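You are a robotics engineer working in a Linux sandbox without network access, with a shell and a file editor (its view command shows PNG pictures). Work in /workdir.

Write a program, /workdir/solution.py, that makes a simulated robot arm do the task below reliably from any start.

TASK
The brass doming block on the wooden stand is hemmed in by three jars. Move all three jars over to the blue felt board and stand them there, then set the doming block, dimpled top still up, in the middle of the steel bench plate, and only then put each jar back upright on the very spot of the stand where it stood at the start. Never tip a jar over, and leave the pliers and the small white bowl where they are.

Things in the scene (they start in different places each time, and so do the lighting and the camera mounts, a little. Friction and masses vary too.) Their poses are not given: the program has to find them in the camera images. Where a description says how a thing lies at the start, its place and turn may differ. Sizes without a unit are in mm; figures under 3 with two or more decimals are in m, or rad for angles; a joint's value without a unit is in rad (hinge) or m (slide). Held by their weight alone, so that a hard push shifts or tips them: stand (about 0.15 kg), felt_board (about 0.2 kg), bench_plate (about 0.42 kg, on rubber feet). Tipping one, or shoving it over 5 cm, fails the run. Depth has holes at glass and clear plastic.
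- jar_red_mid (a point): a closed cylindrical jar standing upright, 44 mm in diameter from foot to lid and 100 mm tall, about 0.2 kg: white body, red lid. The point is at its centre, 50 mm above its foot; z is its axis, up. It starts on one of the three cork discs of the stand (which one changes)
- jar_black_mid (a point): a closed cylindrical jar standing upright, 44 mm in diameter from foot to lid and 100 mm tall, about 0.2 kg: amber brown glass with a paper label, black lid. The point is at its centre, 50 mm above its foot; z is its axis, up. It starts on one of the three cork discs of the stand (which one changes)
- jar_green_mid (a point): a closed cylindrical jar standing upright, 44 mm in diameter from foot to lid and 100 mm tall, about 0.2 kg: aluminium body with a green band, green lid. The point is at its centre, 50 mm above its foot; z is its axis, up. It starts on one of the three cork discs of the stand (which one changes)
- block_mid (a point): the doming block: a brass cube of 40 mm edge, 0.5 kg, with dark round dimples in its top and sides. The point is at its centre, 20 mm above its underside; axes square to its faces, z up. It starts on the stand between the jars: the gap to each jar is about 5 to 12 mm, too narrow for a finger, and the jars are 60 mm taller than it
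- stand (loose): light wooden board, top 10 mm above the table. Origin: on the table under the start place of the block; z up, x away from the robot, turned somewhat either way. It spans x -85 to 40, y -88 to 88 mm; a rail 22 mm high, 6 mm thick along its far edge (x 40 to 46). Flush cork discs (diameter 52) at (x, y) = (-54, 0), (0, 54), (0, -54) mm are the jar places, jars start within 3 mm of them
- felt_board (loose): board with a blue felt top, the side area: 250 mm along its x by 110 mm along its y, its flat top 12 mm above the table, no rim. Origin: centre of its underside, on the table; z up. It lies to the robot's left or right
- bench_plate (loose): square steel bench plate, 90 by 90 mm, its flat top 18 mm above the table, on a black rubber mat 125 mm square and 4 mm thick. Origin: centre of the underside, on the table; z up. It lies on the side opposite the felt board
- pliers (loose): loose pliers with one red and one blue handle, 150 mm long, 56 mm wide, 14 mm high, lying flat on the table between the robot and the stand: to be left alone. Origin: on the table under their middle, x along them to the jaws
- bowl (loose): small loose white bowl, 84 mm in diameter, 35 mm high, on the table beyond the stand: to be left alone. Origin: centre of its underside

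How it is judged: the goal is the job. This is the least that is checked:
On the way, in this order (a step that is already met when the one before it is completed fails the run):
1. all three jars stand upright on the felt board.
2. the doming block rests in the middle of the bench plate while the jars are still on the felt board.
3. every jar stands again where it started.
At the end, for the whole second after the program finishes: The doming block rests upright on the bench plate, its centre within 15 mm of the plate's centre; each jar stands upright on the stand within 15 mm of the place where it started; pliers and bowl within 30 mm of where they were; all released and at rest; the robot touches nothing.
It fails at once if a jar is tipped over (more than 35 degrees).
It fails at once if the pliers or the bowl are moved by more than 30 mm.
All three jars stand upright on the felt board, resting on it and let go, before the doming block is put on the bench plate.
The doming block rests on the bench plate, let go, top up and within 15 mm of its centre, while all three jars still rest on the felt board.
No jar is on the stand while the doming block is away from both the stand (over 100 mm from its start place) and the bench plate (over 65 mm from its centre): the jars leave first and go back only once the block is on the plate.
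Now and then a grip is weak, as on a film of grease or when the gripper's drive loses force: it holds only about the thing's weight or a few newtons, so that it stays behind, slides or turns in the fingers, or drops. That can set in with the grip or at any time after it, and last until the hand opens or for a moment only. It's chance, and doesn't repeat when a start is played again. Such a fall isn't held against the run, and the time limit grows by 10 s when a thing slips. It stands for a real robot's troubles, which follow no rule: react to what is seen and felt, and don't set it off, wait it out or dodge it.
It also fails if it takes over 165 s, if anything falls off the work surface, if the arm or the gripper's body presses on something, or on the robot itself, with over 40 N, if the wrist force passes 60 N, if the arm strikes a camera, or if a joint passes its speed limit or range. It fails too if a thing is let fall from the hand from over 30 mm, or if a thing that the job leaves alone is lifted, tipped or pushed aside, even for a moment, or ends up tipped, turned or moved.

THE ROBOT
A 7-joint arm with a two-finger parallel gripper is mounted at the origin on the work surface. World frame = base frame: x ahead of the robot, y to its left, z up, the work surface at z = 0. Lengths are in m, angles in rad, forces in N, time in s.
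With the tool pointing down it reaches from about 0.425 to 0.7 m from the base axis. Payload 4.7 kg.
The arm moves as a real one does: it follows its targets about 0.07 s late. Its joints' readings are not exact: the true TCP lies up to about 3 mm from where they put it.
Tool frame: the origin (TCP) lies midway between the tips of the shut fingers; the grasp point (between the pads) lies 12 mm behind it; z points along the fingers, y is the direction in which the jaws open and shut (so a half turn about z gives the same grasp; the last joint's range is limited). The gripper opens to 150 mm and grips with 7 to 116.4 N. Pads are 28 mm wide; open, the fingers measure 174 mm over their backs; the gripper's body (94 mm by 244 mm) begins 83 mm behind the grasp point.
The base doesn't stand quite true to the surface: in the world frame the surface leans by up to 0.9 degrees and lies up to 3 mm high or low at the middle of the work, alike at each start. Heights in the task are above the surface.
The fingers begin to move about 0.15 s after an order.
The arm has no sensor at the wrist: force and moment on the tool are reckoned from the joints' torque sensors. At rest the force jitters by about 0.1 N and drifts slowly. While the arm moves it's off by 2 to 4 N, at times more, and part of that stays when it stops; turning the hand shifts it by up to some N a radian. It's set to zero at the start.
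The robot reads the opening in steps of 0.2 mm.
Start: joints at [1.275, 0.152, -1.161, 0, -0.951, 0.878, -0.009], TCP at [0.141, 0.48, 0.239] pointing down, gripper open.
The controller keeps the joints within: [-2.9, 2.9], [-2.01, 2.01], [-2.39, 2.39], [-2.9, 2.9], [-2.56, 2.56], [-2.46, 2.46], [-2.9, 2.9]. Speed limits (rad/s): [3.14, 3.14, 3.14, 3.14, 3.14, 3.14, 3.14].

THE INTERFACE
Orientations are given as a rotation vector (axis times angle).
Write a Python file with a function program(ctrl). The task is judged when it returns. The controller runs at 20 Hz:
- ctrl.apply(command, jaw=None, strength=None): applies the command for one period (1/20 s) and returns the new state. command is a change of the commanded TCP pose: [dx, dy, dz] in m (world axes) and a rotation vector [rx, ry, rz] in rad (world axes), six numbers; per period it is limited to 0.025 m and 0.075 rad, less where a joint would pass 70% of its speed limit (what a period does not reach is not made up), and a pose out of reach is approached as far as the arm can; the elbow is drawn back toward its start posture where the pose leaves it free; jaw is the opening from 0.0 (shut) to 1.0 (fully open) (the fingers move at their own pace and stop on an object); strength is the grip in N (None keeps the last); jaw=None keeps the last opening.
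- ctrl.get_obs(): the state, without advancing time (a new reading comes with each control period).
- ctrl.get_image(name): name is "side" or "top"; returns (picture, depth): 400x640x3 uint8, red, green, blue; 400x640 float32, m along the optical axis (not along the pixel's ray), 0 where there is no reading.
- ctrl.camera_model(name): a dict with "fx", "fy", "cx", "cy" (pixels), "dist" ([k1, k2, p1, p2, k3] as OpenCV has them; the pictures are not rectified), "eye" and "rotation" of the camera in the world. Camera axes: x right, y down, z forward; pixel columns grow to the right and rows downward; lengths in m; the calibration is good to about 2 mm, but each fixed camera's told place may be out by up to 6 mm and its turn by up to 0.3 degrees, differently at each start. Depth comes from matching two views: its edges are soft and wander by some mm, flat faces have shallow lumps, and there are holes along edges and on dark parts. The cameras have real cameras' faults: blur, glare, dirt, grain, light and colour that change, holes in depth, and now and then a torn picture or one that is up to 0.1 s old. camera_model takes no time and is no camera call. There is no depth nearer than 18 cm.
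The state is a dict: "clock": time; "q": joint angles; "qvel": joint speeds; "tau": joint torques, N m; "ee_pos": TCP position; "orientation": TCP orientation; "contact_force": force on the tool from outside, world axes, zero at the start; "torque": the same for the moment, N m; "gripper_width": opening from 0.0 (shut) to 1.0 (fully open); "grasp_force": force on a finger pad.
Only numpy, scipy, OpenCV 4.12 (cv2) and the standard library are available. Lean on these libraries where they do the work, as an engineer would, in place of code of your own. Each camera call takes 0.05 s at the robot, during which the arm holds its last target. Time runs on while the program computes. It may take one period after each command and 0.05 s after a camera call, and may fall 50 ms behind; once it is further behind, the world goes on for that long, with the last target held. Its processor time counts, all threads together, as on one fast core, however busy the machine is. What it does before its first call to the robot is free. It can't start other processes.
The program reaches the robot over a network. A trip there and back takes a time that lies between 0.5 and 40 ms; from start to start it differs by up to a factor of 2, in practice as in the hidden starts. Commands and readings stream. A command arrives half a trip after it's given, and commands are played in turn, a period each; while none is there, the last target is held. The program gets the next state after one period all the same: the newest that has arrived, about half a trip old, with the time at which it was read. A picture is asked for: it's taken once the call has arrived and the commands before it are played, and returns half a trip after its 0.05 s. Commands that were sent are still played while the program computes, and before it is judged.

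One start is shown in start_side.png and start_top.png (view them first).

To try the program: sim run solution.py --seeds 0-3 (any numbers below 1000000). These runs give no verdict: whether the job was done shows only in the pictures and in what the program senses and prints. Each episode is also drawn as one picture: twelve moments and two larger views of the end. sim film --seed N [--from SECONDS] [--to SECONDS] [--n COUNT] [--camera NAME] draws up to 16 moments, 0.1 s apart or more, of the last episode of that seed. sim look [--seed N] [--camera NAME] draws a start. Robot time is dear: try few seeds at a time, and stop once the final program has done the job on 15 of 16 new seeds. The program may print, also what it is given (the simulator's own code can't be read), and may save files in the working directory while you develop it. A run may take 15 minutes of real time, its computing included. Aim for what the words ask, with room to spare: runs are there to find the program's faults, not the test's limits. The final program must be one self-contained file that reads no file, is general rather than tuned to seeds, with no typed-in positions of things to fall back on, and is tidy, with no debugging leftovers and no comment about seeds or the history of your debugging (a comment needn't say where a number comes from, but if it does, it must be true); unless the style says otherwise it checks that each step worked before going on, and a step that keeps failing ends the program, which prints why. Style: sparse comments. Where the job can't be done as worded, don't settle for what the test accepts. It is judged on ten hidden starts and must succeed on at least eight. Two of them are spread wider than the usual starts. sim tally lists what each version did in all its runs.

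View /workdir/start_side.png

View /workdir/start_top.png

```bash
cd /workdir; ls -la; sim --help; sim run --help; sim look --help; sim film --help; nproc; python3 -V
```

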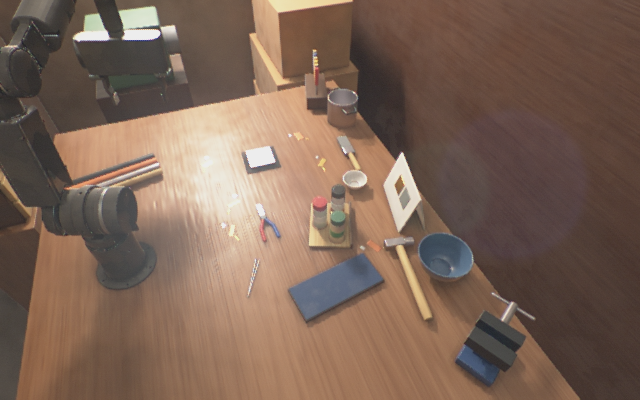

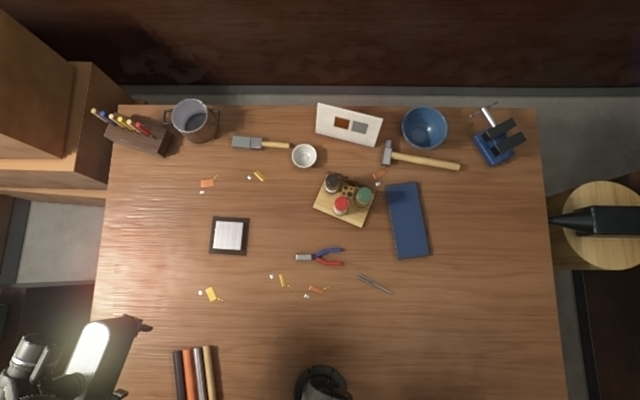

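```text
total 608
drwxr-xr-x  3 agent agent   4096 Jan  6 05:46 .
drwxr-xr-x 23 root  root    4096 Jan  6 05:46 ..
drwxr-xr-x  2 agent agent   4096 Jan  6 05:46 pics
-rw-r--r--  1 agent agent 331090 Jan  1  1970 start_side.png
-rw-r--r--  1 agent agent 276477 Jan  1  1970 start_top.png
usage: sim [-h] {run,look,film,tally} ...

positional arguments:
  {run,look,film,tally}

options:
  -h, --help            show this help message and exit
usage: sim run [-h] [--seeds SEEDS] [--film] program

positional arguments:
  program

options:
  -h, --help     show this help message and exit
  --seeds SEEDS
  --film
usage: sim look [-h] [--seed SEED] [--camera CAMERA]

options:
  -h, --help       show this help message and exit
  --seed SEED
  --camera CAMERA
usage: sim film [-h] [--seed SEED] [--from START] [--to STOP] [--n N]
                [--camera CAMERA]

options:
  -h, --help       show this help message and exit
  --seed SEED
  --from START
  --to STOP
  --n N
  --camera CAMERA
4
Python 3.13.15
```

```bash
cd /workdir; mkdir -p data; cat > cap.py <<'E'
import numpy as np, pickle, time, os
def program(ctrl):
    d={'obs':ctrl.get_obs()}
    for n in ('top','side'):
        d[n+'_m']=ctrl.camera_model(n)
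        d[n]=[ctrl.get_image(n) for _ in range(6)]
    print(d['obs'],d['top_m'],d['side_m'])
    k=len(os.listdir('data'))
    pickle.dump(d,open('data/c%d_%d.pkl'%(k,os.getpid()),'wb'))
E
sim run cap.py --seeds 0-3; ls data pics
```

```text
seed 0: ran (2.38 s)
  peaks (forces smoothed over 0.04 s; joint_speed as a share of its limit): {'wrist_N': 4.08, 'joint_speed': 0.01}
  printed:
    {'clock': 0.0, 'q': array([ 1.27174363,  0.15914869, -1.17159578,  0.00447605, -0.95627349,
            0.87435995, -0.00929672]), 'qvel': array([-0.00491418, -0.01646888,  0.01904564, -0.00013406,  0.00165056,
            0.01052804,  0.00079801]), 'tau': array([ 5.19183965e-02, -2.86963222e+01,  2.28061293e+01, -8.65331563e-01,
            2.71158306e+00,  7.81037734e-02,  2.67462103e-02]), 'ee_pos': array([0.13960604, 0.47521654, 0.22944978]), 'orientation': array([ 1.86775066, -2.50296858,  0.01276521]), 'contact_force': array([0., 0., 0.]), 'torque': array([-0.00376118, -0.00243287, -0.00565742]), 'grasp_force': 0.0, 'gripper_width': 0.999866631101627} {'fx': 366.26666666666665, 'fy': 366.26666666666665, 'cx': 319.5, 'cy': 199.5, 'dist': array([-0.05,  0.06,  0.  ,  0.  ,  0.  ]), 'eye': array([ 0.34437602, -0.00382544,  1.18553321]), 'rotation': array([-2.08622715,  2.1390157 , -0.23227272])} {'fx': 384.0166666666667, 'fy': 384.0166666666667, 'cx': 319.5, 'cy': 199.5, 'dist': array([-0.,  0.,  0.,  0.,  0.]), 'eye': array([ 0.29504036, -0.76951673,  0.93497978]), 'rotation': array([-2.36043601,  0.42223023, -0.17817572])}
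seed 1: ran (2.35 s)
  peaks (forces smoothed over 0.04 s; joint_speed as a share of its limit): {'wrist_N': 4.08, 'joint_speed': 0.01}
  printed:
    {'clock': 0.0, 'q': array([ 1.2717627 ,  0.15916616, -1.17162238,  0.00445707, -0.9562681 ,
            0.8744104 , -0.00933442]), 'qvel': array([-0.00465258, -0.01580451,  0.02245868,  0.00141353,  0.00187512,
            0.00917015,  0.00131053]), 'tau': array([ 5.58307077e-02, -2.86672109e+01,  2.28201242e+01, -8.30677803e-01,
            2.73751505e+00,  8.92845564e-02,  2.62904054e-02]), 'ee_pos': array([0.13959756, 0.47519244, 0.22943024]), 'orientation': array([ 1.86777898, -2.50287057,  0.01287002]), 'contact_force': array([0., 0., 0.]), 'torque': array([ 0.0055828 , -0.01277318,  0.00377908]), 'grasp_force': 0.0, 'gripper_width': 0.999866631101627} {'fx': 366.26666666666665, 'fy': 366.26666666666665, 'cx': 319.5, 'cy': 199.5, 'dist': array([-0.05,  0.06,  0.  ,  0.  ,  0.  ]), 'eye': array([0.32595488, 0.00657455, 1.207153  ]), 'rotation': array([-2.06382526,  2.14920349, -0.23430859])} {'fx': 384.0166666666667, 'fy': 384.0166666666667, 'cx': 319.5, 'cy': 199.5, 'dist': array([-0.,  0.,  0.,  0.,  0.]), 'eye': array([ 0.29422998, -0.75474478,  0.95037337]), 'rotation': array([-2.36275147,  0.46523809, -0.15979162])}
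seed 2: ran (2.38 s)
  peaks (forces smoothed over 0.04 s; joint_speed as a share of its limit): {'wrist_N': 4.08, 'joint_speed': 0.01}
  printed:
    {'clock': 0.0, 'q': array([ 1.27178838,  0.15916682, -1.17161011,  0.00447427, -0.95628885,
            0.8744257 , -0.00932171]), 'qvel': array([-0.0020101 , -0.01509076,  0.02159926, -0.00143824,  0.00165428,
            0.00825736,  0.00075754]), 'tau': array([ 5.13932173e-02, -2.86939317e+01,  2.27766150e+01, -8.65649099e-01,
            2.71955842e+00,  8.00795166e-02, -4.74227536e-03]), 'ee_pos': array([0.13957503, 0.4751884 , 0.22943373]), 'orientation': array([ 1.86778307, -2.50283083,  0.01287199]), 'contact_force': array([0., 0., 0.]), 'torque': array([ 0.00140601,  0.00733524, -0.00399504]), 'grasp_force': 0.0, 'gripper_width': 0.999866631101627} {'fx': 366.26666666666665, 'fy': 366.26666666666665, 'cx': 319.5, 'cy': 199.5, 'dist': array([-0.05,  0.06,  0.  ,  0.  ,  0.  ]), 'eye': array([0.33721337, 0.02309512, 1.21393446]), 'rotation': array([-2.00154524,  2.22561293, -0.25115818])} {'fx': 384.0166666666667, 'fy': 384.0166666666667, 'cx': 319.5, 'cy': 199.5, 'dist': array([-0.,  0.,  0.,  0.,  0.]), 'eye': array([ 0.29125709, -0.75152042,  0.97254945]), 'rotation': array([-2.38548509,  0.45818417, -0.18989272])}
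seed 3: ran (2.22 s)
  peaks (forces smoothed over 0.04 s; joint_speed as a share of its limit): {'wrist_N': 4.08, 'joint_speed': 0.01}
  printed:
    {'clock': 0.0, 'q': array([ 1.27176988,  0.15916338, -1.17162916,  0.0044721 , -0.95624243,
            0.87440035, -0.00931569]), 'qvel': array([-0.00294389, -0.01473769,  0.02017416, -0.00102172,  0.00078759,
            0.00672378,  0.00052425]), 'tau': array([  0.08094879, -28.6815002 ,  22.79181374,  -0.89223508,
             2.71880158,   0.09697645,   0.03236606]), 'ee_pos': array([0.13959146, 0.47520739, 0.22943054]), 'orientation': array([ 1.86777942, -2.50289183,  0.01282284]), 'contact_force': array([0., 0., 0.]), 'torque': array([-0.00371559, -0.00516535, -0.00789871]), 'grasp_force': 0.0, 'gripper_width': 0.999866631101627} {'fx': 366.26666666666665, 'fy': 366.26666666666665, 'cx': 319.5, 'cy': 199.5, 'dist': array([-0.05,  0.06,  0.  ,  0.  ,  0.  ]), 'eye': array([0.3512961 , 0.00708792, 1.21274777]), 'rotation': array([-2.14830625,  2.09921573, -0.19530279])} {'fx': 384.0166666666667, 'fy': 384.0166666666667, 'cx': 319.5, 'cy': 199.5, 'dist': array([-0.,  0.,  0.,  0.,  0.]), 'eye': array([ 0.27458607, -0.74565832,  0.93548966]), 'rotation': array([-2.3667346 ,  0.44364201, -0.19005347])}
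4 run
data:
c0_871.pkl
c1_867.pkl
c2_868.pkl
c3_869.pkl

pics:
```

```bash
cd /workdir; cat > v.py <<'E'
import numpy as np, pickle, glob, cv2
from scipy.spatial.transform import Rotation as R
def cloud(m,depth):
    K=np.array([[m['fx'],0,m['cx']],[0,m['fy'],m['cy']],[0,0,1]])
    u,v=np.meshgrid(np.arange(640.),np.arange(400.))
    n=cv2.undistortPoints(np.stack([u,v],-1).reshape(-1,1,2),K,m['dist']).reshape(400,640,2)
    r=np.dstack([n,np.ones((400,640))])@R.from_rotvec(m['rotation']).as_matrix().T
    return m['eye']+r*depth[...,None]
if __name__=='__main__':
  for i,f in enumerate(sorted(glob.glob('data/c*.pkl'))):
    d=pickle.load(open(f,'rb'))
    rows=[]
    for n in('top','side'):
        im=np.median([a for a,b in d[n]],0).astype(np.uint8)
        D=np.array([b for a,b in d[n]]);D[D==0]=np.nan
        dm=np.nanmedian(D,0)
        print(n,np.nanmedian(np.nanstd(D,0)))
        z=cloud(d[n+'_m'],dm)[...,2]
        c=cv2.applyColorMap(np.clip((np.nan_to_num(z)+.02)/.14*255,0,255).astype(np.uint8),cv2.COLORMAP_TURBO);c[np.isnan(z)]=0
        sl=np.s_[90:310,150:500] if n=='top' else np.s_[120:340,160:510]
        rows.append(np.hstack([cv2.resize(x[sl],None,fx=2.6,fy=2.6,interpolation=cv2.INTER_CUBIC) for x in(im[...,::-1],c)]))
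    cv2.imwrite(f'v{i}.png',np.vstack(rows))
E
python3 -W ignore v.py
```

View /workdir/v0.png

View /workdir/v1.png

View /workdir/v2.png

View /workdir/v3.png

```text
top 0.0034187066
side 0.0024249817
top 0.0033862647
side 0.0027597228
top 0.0034410304
side 0.0023480454
top 0.0035557004
side 0.0028970402
```

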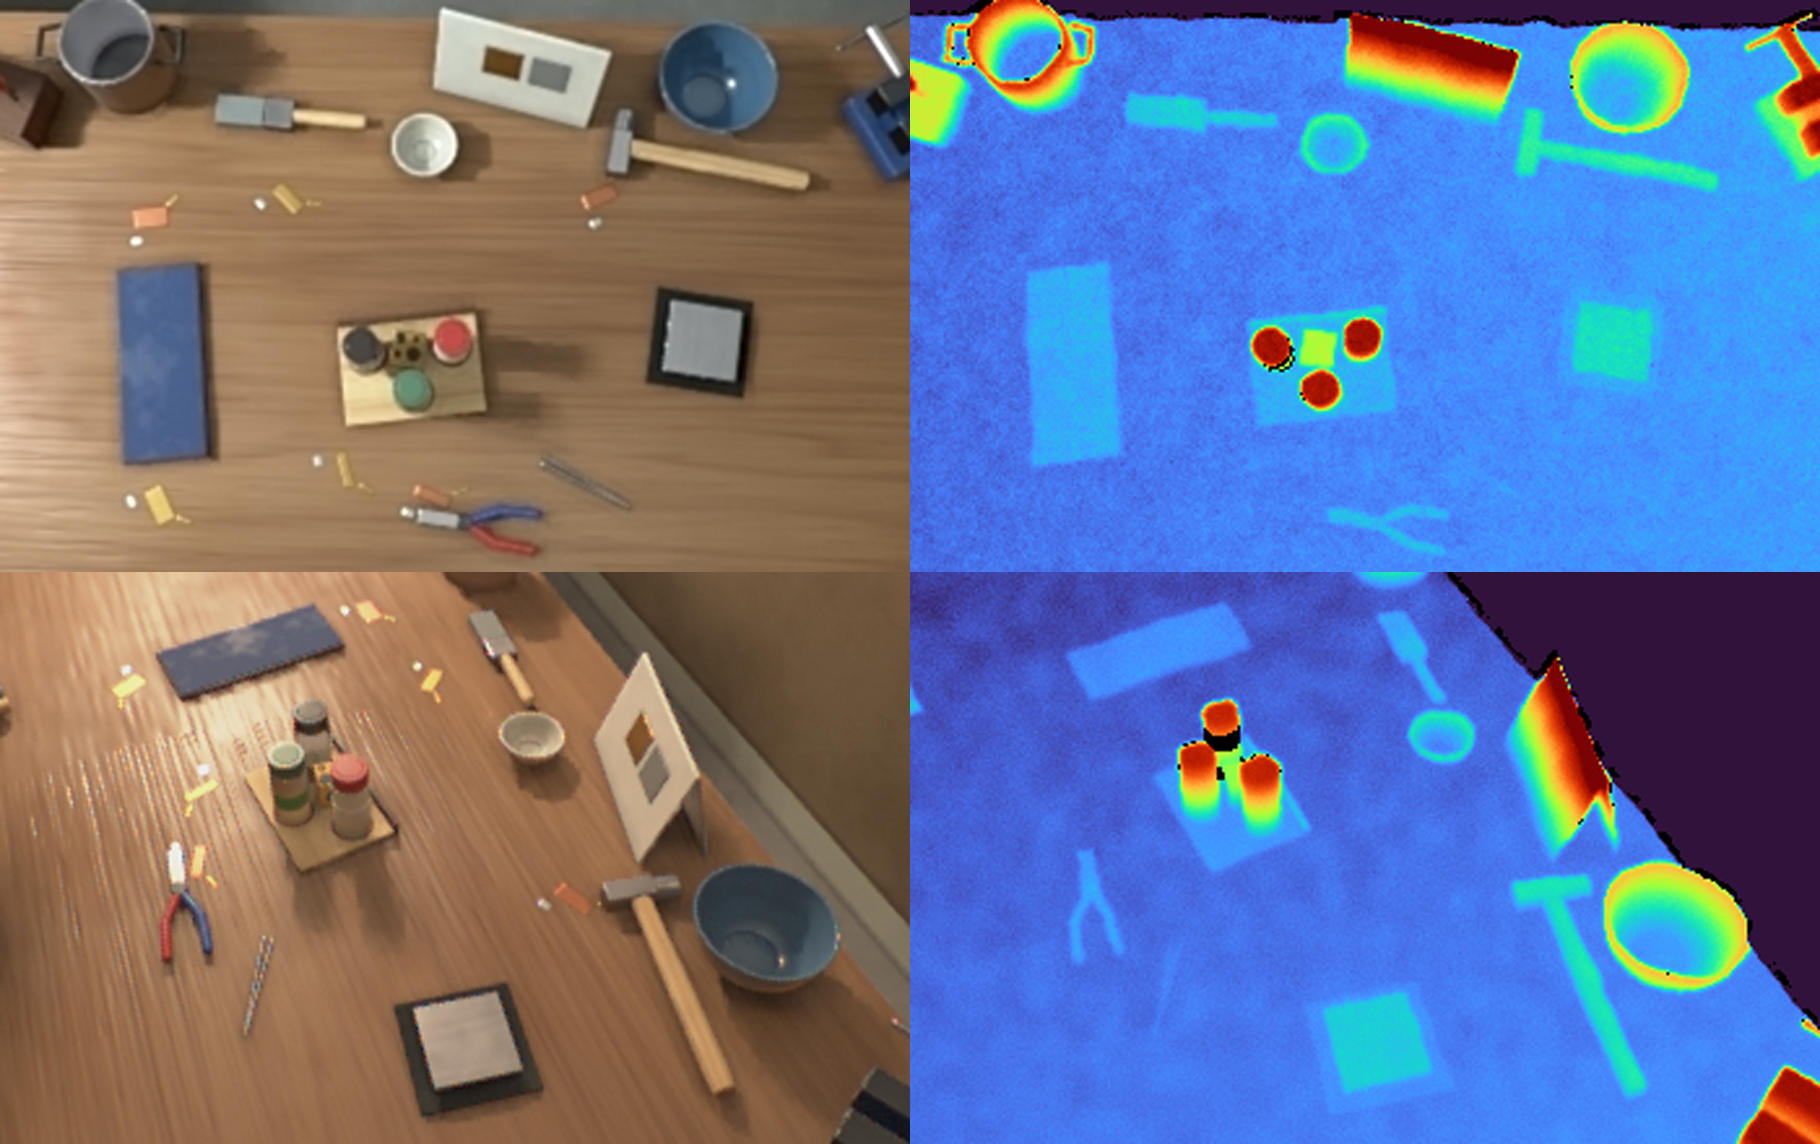

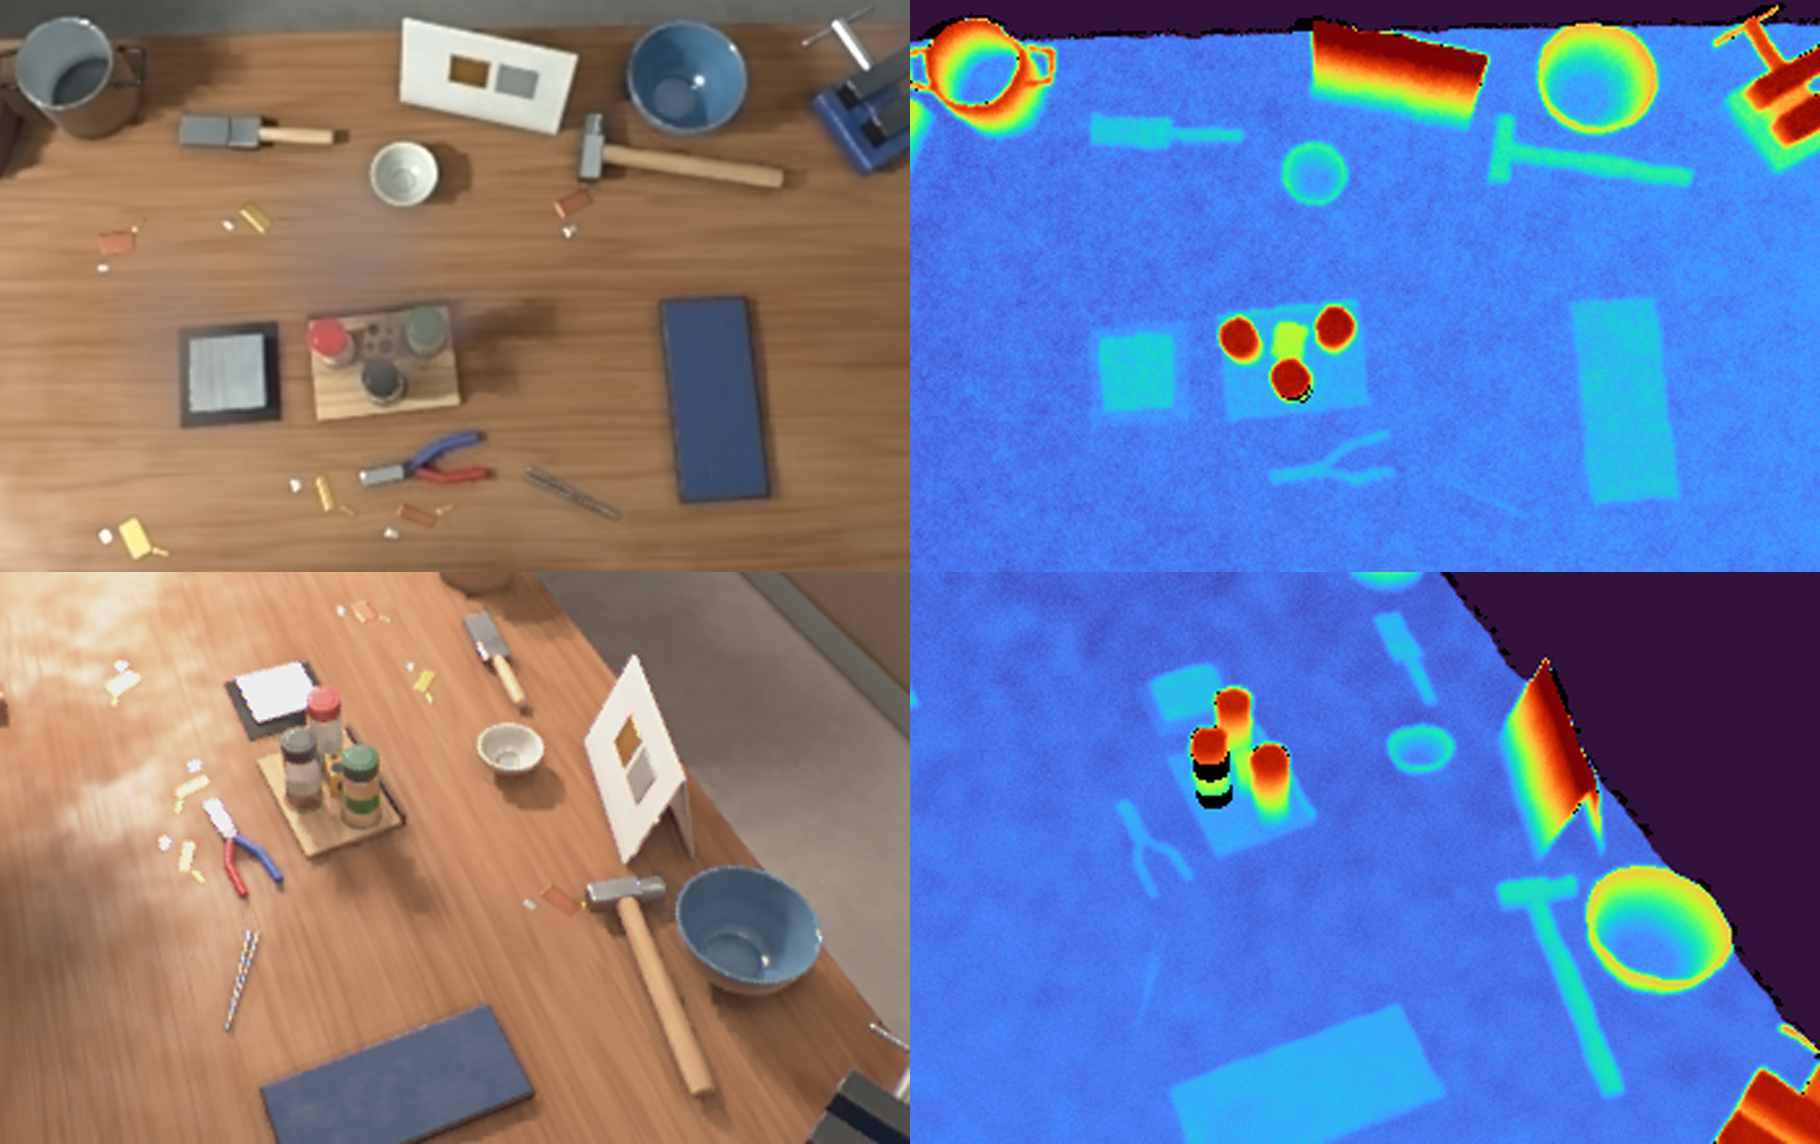

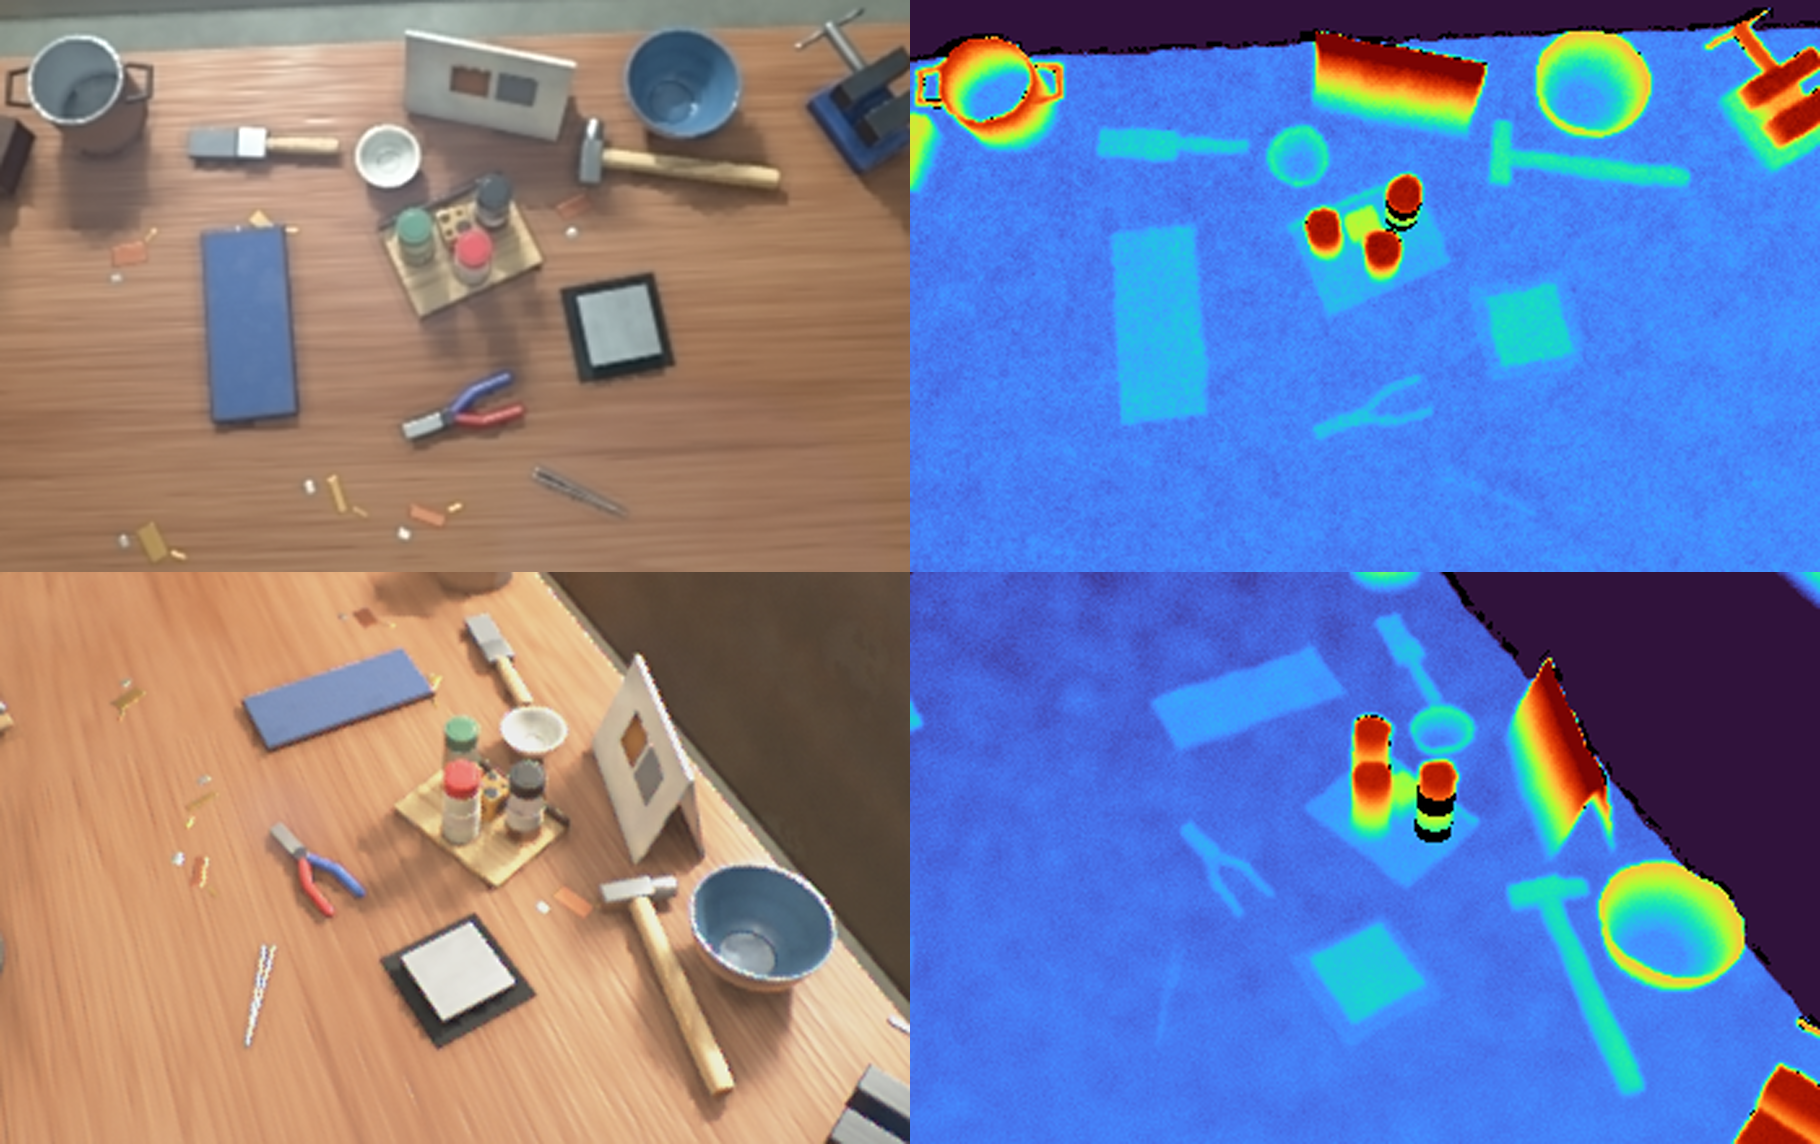

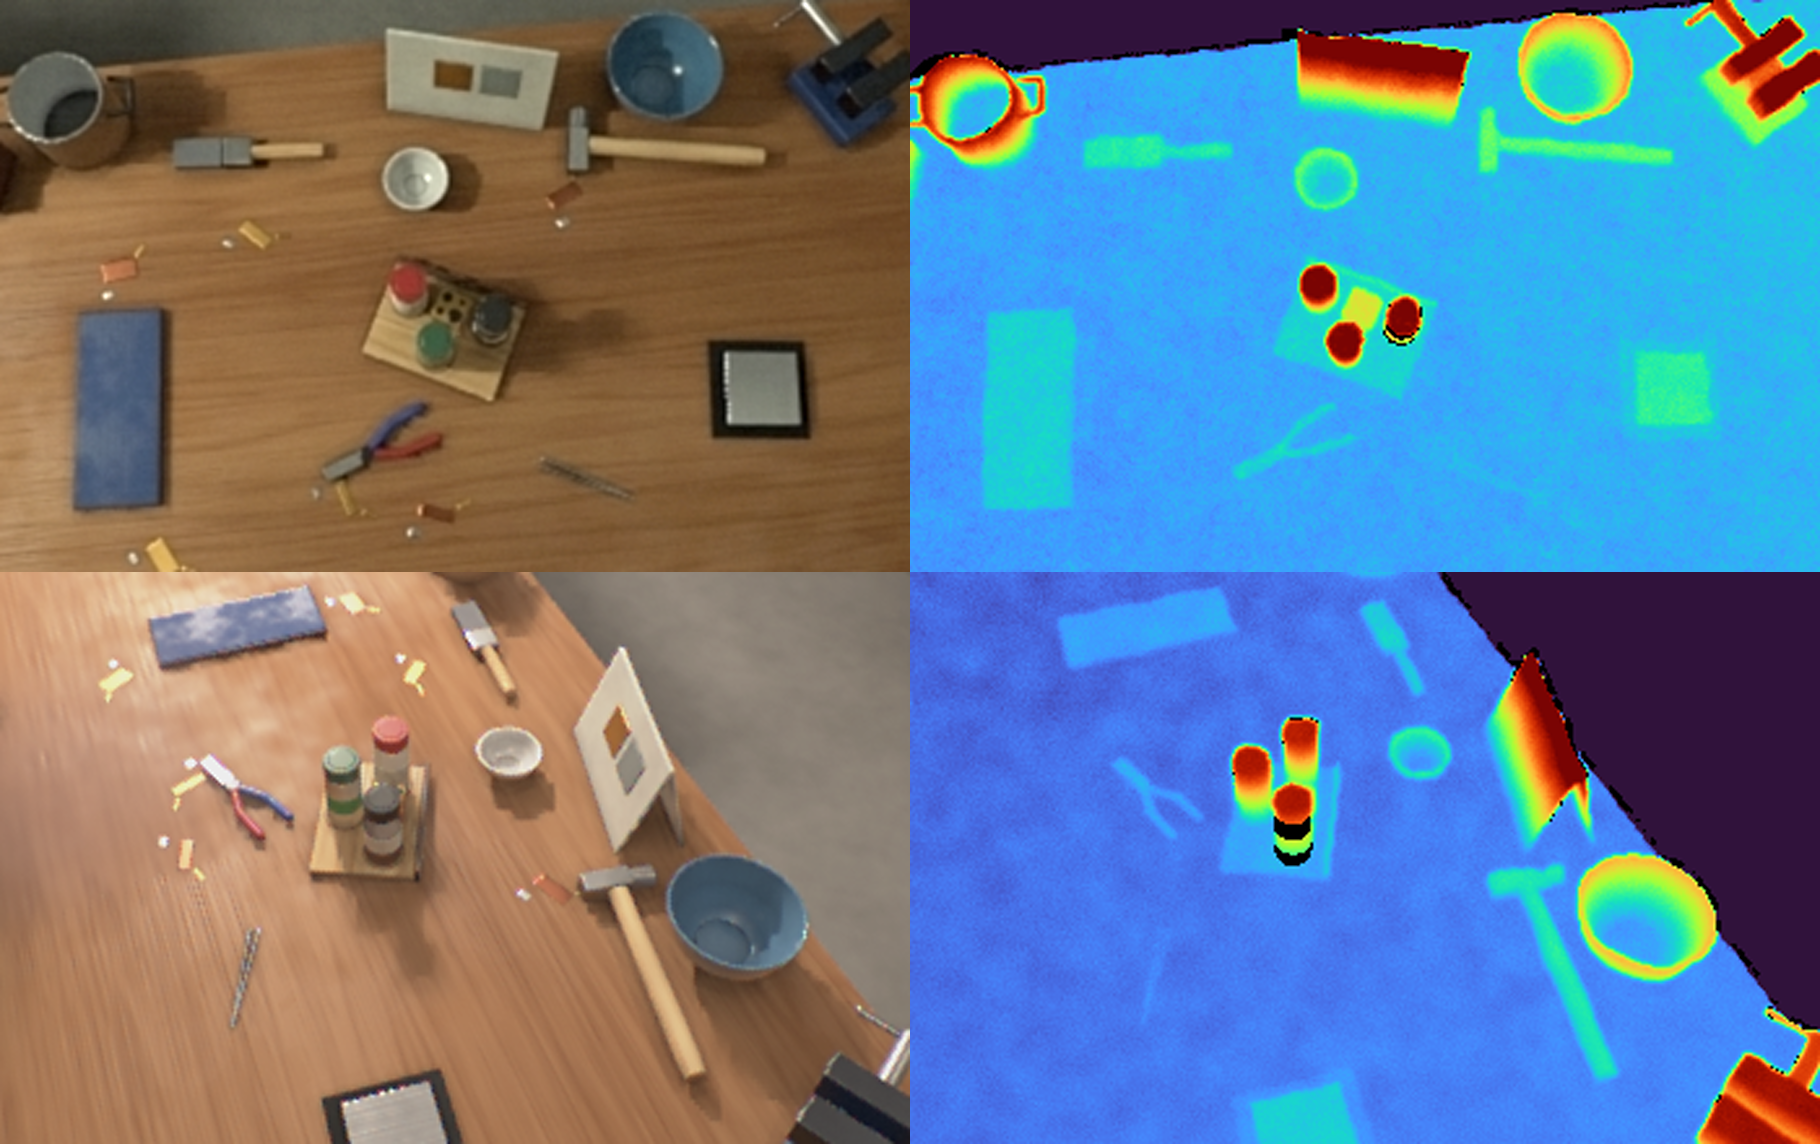

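```bash
cd /workdir; cat > a.py <<'E'
from v import *
from scipy import ndimage as N
np.set_printoptions(precision=1,suppress=True)
for i,f in enumerate(sorted(glob.glob('data/c*.pkl'))):
    d=pickle.load(open(f,'rb'))
    for n in('top','side'):
        D=np.array([b for a,b in d[n]]);D[D==0]=np.nan
        P=cloud(d[n+'_m'],np.nanmedian(D,0))
        ok=(P[...,0]>.25)&(P[...,0]<.8)&(abs(P[...,1])<.5)&(abs(P[...,2])<.03)
        p=P[ok];A=np.c_[p[:,0]-.55,p[:,1],np.ones(len(p))];k=np.ones(len(p),bool)
        for t in(.01,.006,.004,.004,.004):
            c=np.linalg.lstsq(A[k],p[k,2],rcond=None)[0];k=abs(A@c-p[:,2])<t
        h=P[...,2]-(c[0]*(P[...,0]-.55)+c[1]*P[...,1]+c[2])
        print(i,n,'plane',c*1000, 'frames', [round(1000*float(np.nanmedian((x-np.nanmedian(D,0))[ok])),1) for x in D])
        L,m=N.label((h>.102)&(h<.12)&(P[...,0]>.35)&(P[...,0]<.75)&(abs(P[...,1])<.3))
        o=[(P[L==j].mean(0)[:2]*1000,round(np.median(h[L==j])*1000,1),(L==j).sum()) for j in range(1,m+1) if (L==j).sum()>40]
        for x in sorted(o,key=lambda x:x[0][1]):print('    ',*x)
        if n=='top':print('   card',np.nanmax(h[(P[...,0]>.7)&(abs(P[...,1])<.2)]), np.nanmin(P[...,0][(h>.12)&(abs(P[...,1])<.3)&(P[...,0]>.7)]))
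E
python3 -W ignore a.py
cat > cap2.py <<'E'
import numpy as np, pickle, os
from scipy.spatial.transform import Rotation as R
def program(ctrl):
    d={};log=[]
    for n in ('top','side'): d[n+'_m']=ctrl.camera_model(n)
    def ap(c,**k):
        o=ctrl.apply(c,**k);log.append((np.array(c),o));return o
    for _ in range(10):o=ap(np.zeros(6))
    print(o['ee_pos'])
    def go(r,a,z,yaw,T,jaw):
        o=ctrl.get_obs();p=o['ee_pos'];r0=np.hypot(*p[:2]);a0=np.arctan2(p[1],p[0])
        s=np.linspace(0,1,int(T*20)+1);s=s**3*(10-15*s+6*s*s)
        P=np.c_[(r0+(r-r0)*s)*np.cos(a0+(a-a0)*s),(r0+(r-r0)*s)*np.sin(a0+(a-a0)*s),p[2]+(z-p[2])*s]
        Rt=R.from_euler('z',yaw)*R.from_rotvec([0,np.pi,0])
        w=(Rt*R.from_rotvec(o['orientation']).inv()).as_rotvec()
        for dp,ds in zip(np.diff(P,axis=0),np.diff(s)): ap(np.r_[dp,w*ds],jaw=jaw)
        for k in range(12):
            o=ap(np.zeros(6))
            if k in(1,3,6,11):print(k,np.round((o['ee_pos']-P[-1])*1000,1),np.round((Rt*R.from_rotvec(o['orientation']).inv()).as_rotvec(),4),o['contact_force'].round(1))
        print(o['q'].round(2),o['gripper_width'],o['clock'])
    sh=[]
    for g in [(.55,0,.16,0,2.5,.45),(.55,-.6,.09,-.6,2,.45),(.38,-.6,.08,-.6,1.5,0),(.72,-.6,.10,-.6,2,.45)]:
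        go(*g); sh.append((ctrl.get_obs(),{n:[ctrl.get_image(n) for _ in range(3)] for n in('top','side')}))
    d['sh']=sh;d['log']=log
    pickle.dump(d,open('data/h.pkl','wb'))
E
sim run cap2.py --seeds 2
```

```text
0 top plane [ 1.  -9.9  3.6] frames [-0.0, -0.0, -0.0, 0.0, 0.0, 0.0]
     [496.2  -2.1] 110.3 131
     [435.   44.7] 109.4 126
     [482.7 102.6] 110.3 130
   card 0.14095834430352672 0.8274502006170721
0 side plane [  2.2 -12.   -2.4] frames [0.0, -0.0, -0.0, 0.1, -0.0, 0.0]
     [498.1  -4. ] 109.0 120
     [438.6  41.6] 109.9 107
     [484.6 100.7] 109.2 87
1 top plane [ 0.3 -5.   2.3] frames [0.0, -0.0, 0.0, 0.0, -0.0, 0.0]
     [528.1   6.1] 110.8 135
     [469.3  57.6] 110.0 142
     [518.  116.4] 109.3 131
   card 0.14284381315307254 0.8324516740641834
1 side plane [-3.7 -4.2 -0.9] frames [0.0, -0.0, 0.0, 0.0, 0.0, 0.0]
     [521.9   2.7] 109.0 113
     [463.8  54.1] 109.3 106
     [510.8 112. ] 108.1 86
2 top plane [-1.3 -2.8  3.1] frames [0.0, -0.0, 0.0, -0.0, 0.0, 0.0]
     [679.4 -69.6] 109.3 118
     [613.  -39.8] 110.2 128
     [641.6  29.8] 109.4 116
   card 0.14120300076362852 0.8197400874499343
2 side plane [-0.9 -7.7 -1.3] frames [-0.0, -0.0, 0.0, -0.0, -0.0, 0.0]
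     [688.5 -83.4] 109.6 107
     [619.3 -54.6] 109.1 122
     [649.8  14.8] 109.6 101
3 top plane [ 3.6 -6.3 11.4] frames [0.0, 0.0, -0.0, 0.0, 0.0, 0.0]
     [531.3 -68.4] 108.5 119
     [510.7   2.9] 109.0 124
     [582.1  27. ] 109.9 120
   card 0.14313408649529266 0.8295142182568609
3 side plane [ 3.8 -5.3  0.5] frames [-0.0, 0.0, 0.0, 0.0, -0.0, -0.0]
     [538.8 -68.7] 110.1 123
     [513.7   3.4] 110.2 121
     [585.6  28.8] 108.1 99
seed 2: ran (14.38 s)
  peaks (forces smoothed over 0.04 s; joint_speed as a share of its limit): {'wrist_N': 5.16, 'joint_speed': 0.35}
  printed:
    [0.1398709  0.47587425 0.23032264]
    1 [0.9 3.4 9.3] [ 0.0054  0.0179 -0.0007] [-1.6 -1.   2.1]
    3 [0.8 3.5 8.8] [ 0.0054  0.0174 -0.0006] [-1.3 -0.8  2.8]
    6 [0.7 3.4 8.5] [ 0.0054  0.0171 -0.0003] [-1.  -1.3  3.2]
    11 [0.7 3.6 8.4] [ 0.0054  0.0169 -0.0005] [-0.4 -1.7  4. ]
    [ 0.    0.27 -1.19 -0.01 -0.87  0.79  0.  ] 0.45028007468658304 3.5833
    1 [-0.2 -0.5  0. ] [ 0.0004 -0.      0.0011] [-2.   0.8  2.8]
    3 [-0.  -0.2  0. ] [-0.0003  0.0004  0.001 ] [-0.9  0.2  2.4]
    6 [-0.1 -0.3  0. ] [-0.0002  0.0004  0.001 ] [-1.9 -0.1  2.2]
    11 [-0.  -0.3  0.1] [-0.0002  0.0005  0.0009] [-2.  -0.3  2.1]
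    [-0.61  0.32 -1.32  0.   -0.83  0.68 -0.01] 0.45028007468658304 6.7333
    1 [ 0.6  1.5 -0. ] [-0.0012 -0.0009 -0.0033] [-0.6 -2.4  1.9]
    3 [ 0.4  1.3 -0.1] [-0.0011 -0.0008 -0.0024] [-0.4 -1.9  1.7]
    6 [ 0.   1.  -0.2] [-0.0012 -0.001  -0.0014] [-1.1 -1.9  1.8]
    11 [-0.3  1.  -0.2] [-0.0012 -0.001  -0.0008] [-1.4 -2.   1.9]
    [-0.61 -0.14 -1.81  0.   -0.96  0.51 -0.01] 0.0027207255268071485 9.3833
    1 [-1.1 -1.6 -1.3] [ 0.0004 -0.0006  0.0017] [-2.7 -1.2  2.4]
    3 [-0.8 -0.8 -1. ] [-0.     -0.0012  0.0008] [-2.9 -1.1  1. ]
    6 [-0.6 -0.2 -0.8] [-0.0004 -0.0017  0.    ] [-2.7 -1.5  1.6]
    11 [-0.5  0.  -0.7] [-0.0006 -0.002  -0.0001] [-2.6 -1.8  1.4]
    [-0.61  0.83 -0.62 -0.   -0.64  1.05 -0.01] 0.45028007468658304 12.525
seed 2 drawn, picture: /workdir/pics/film_5_2.png
1 run
```

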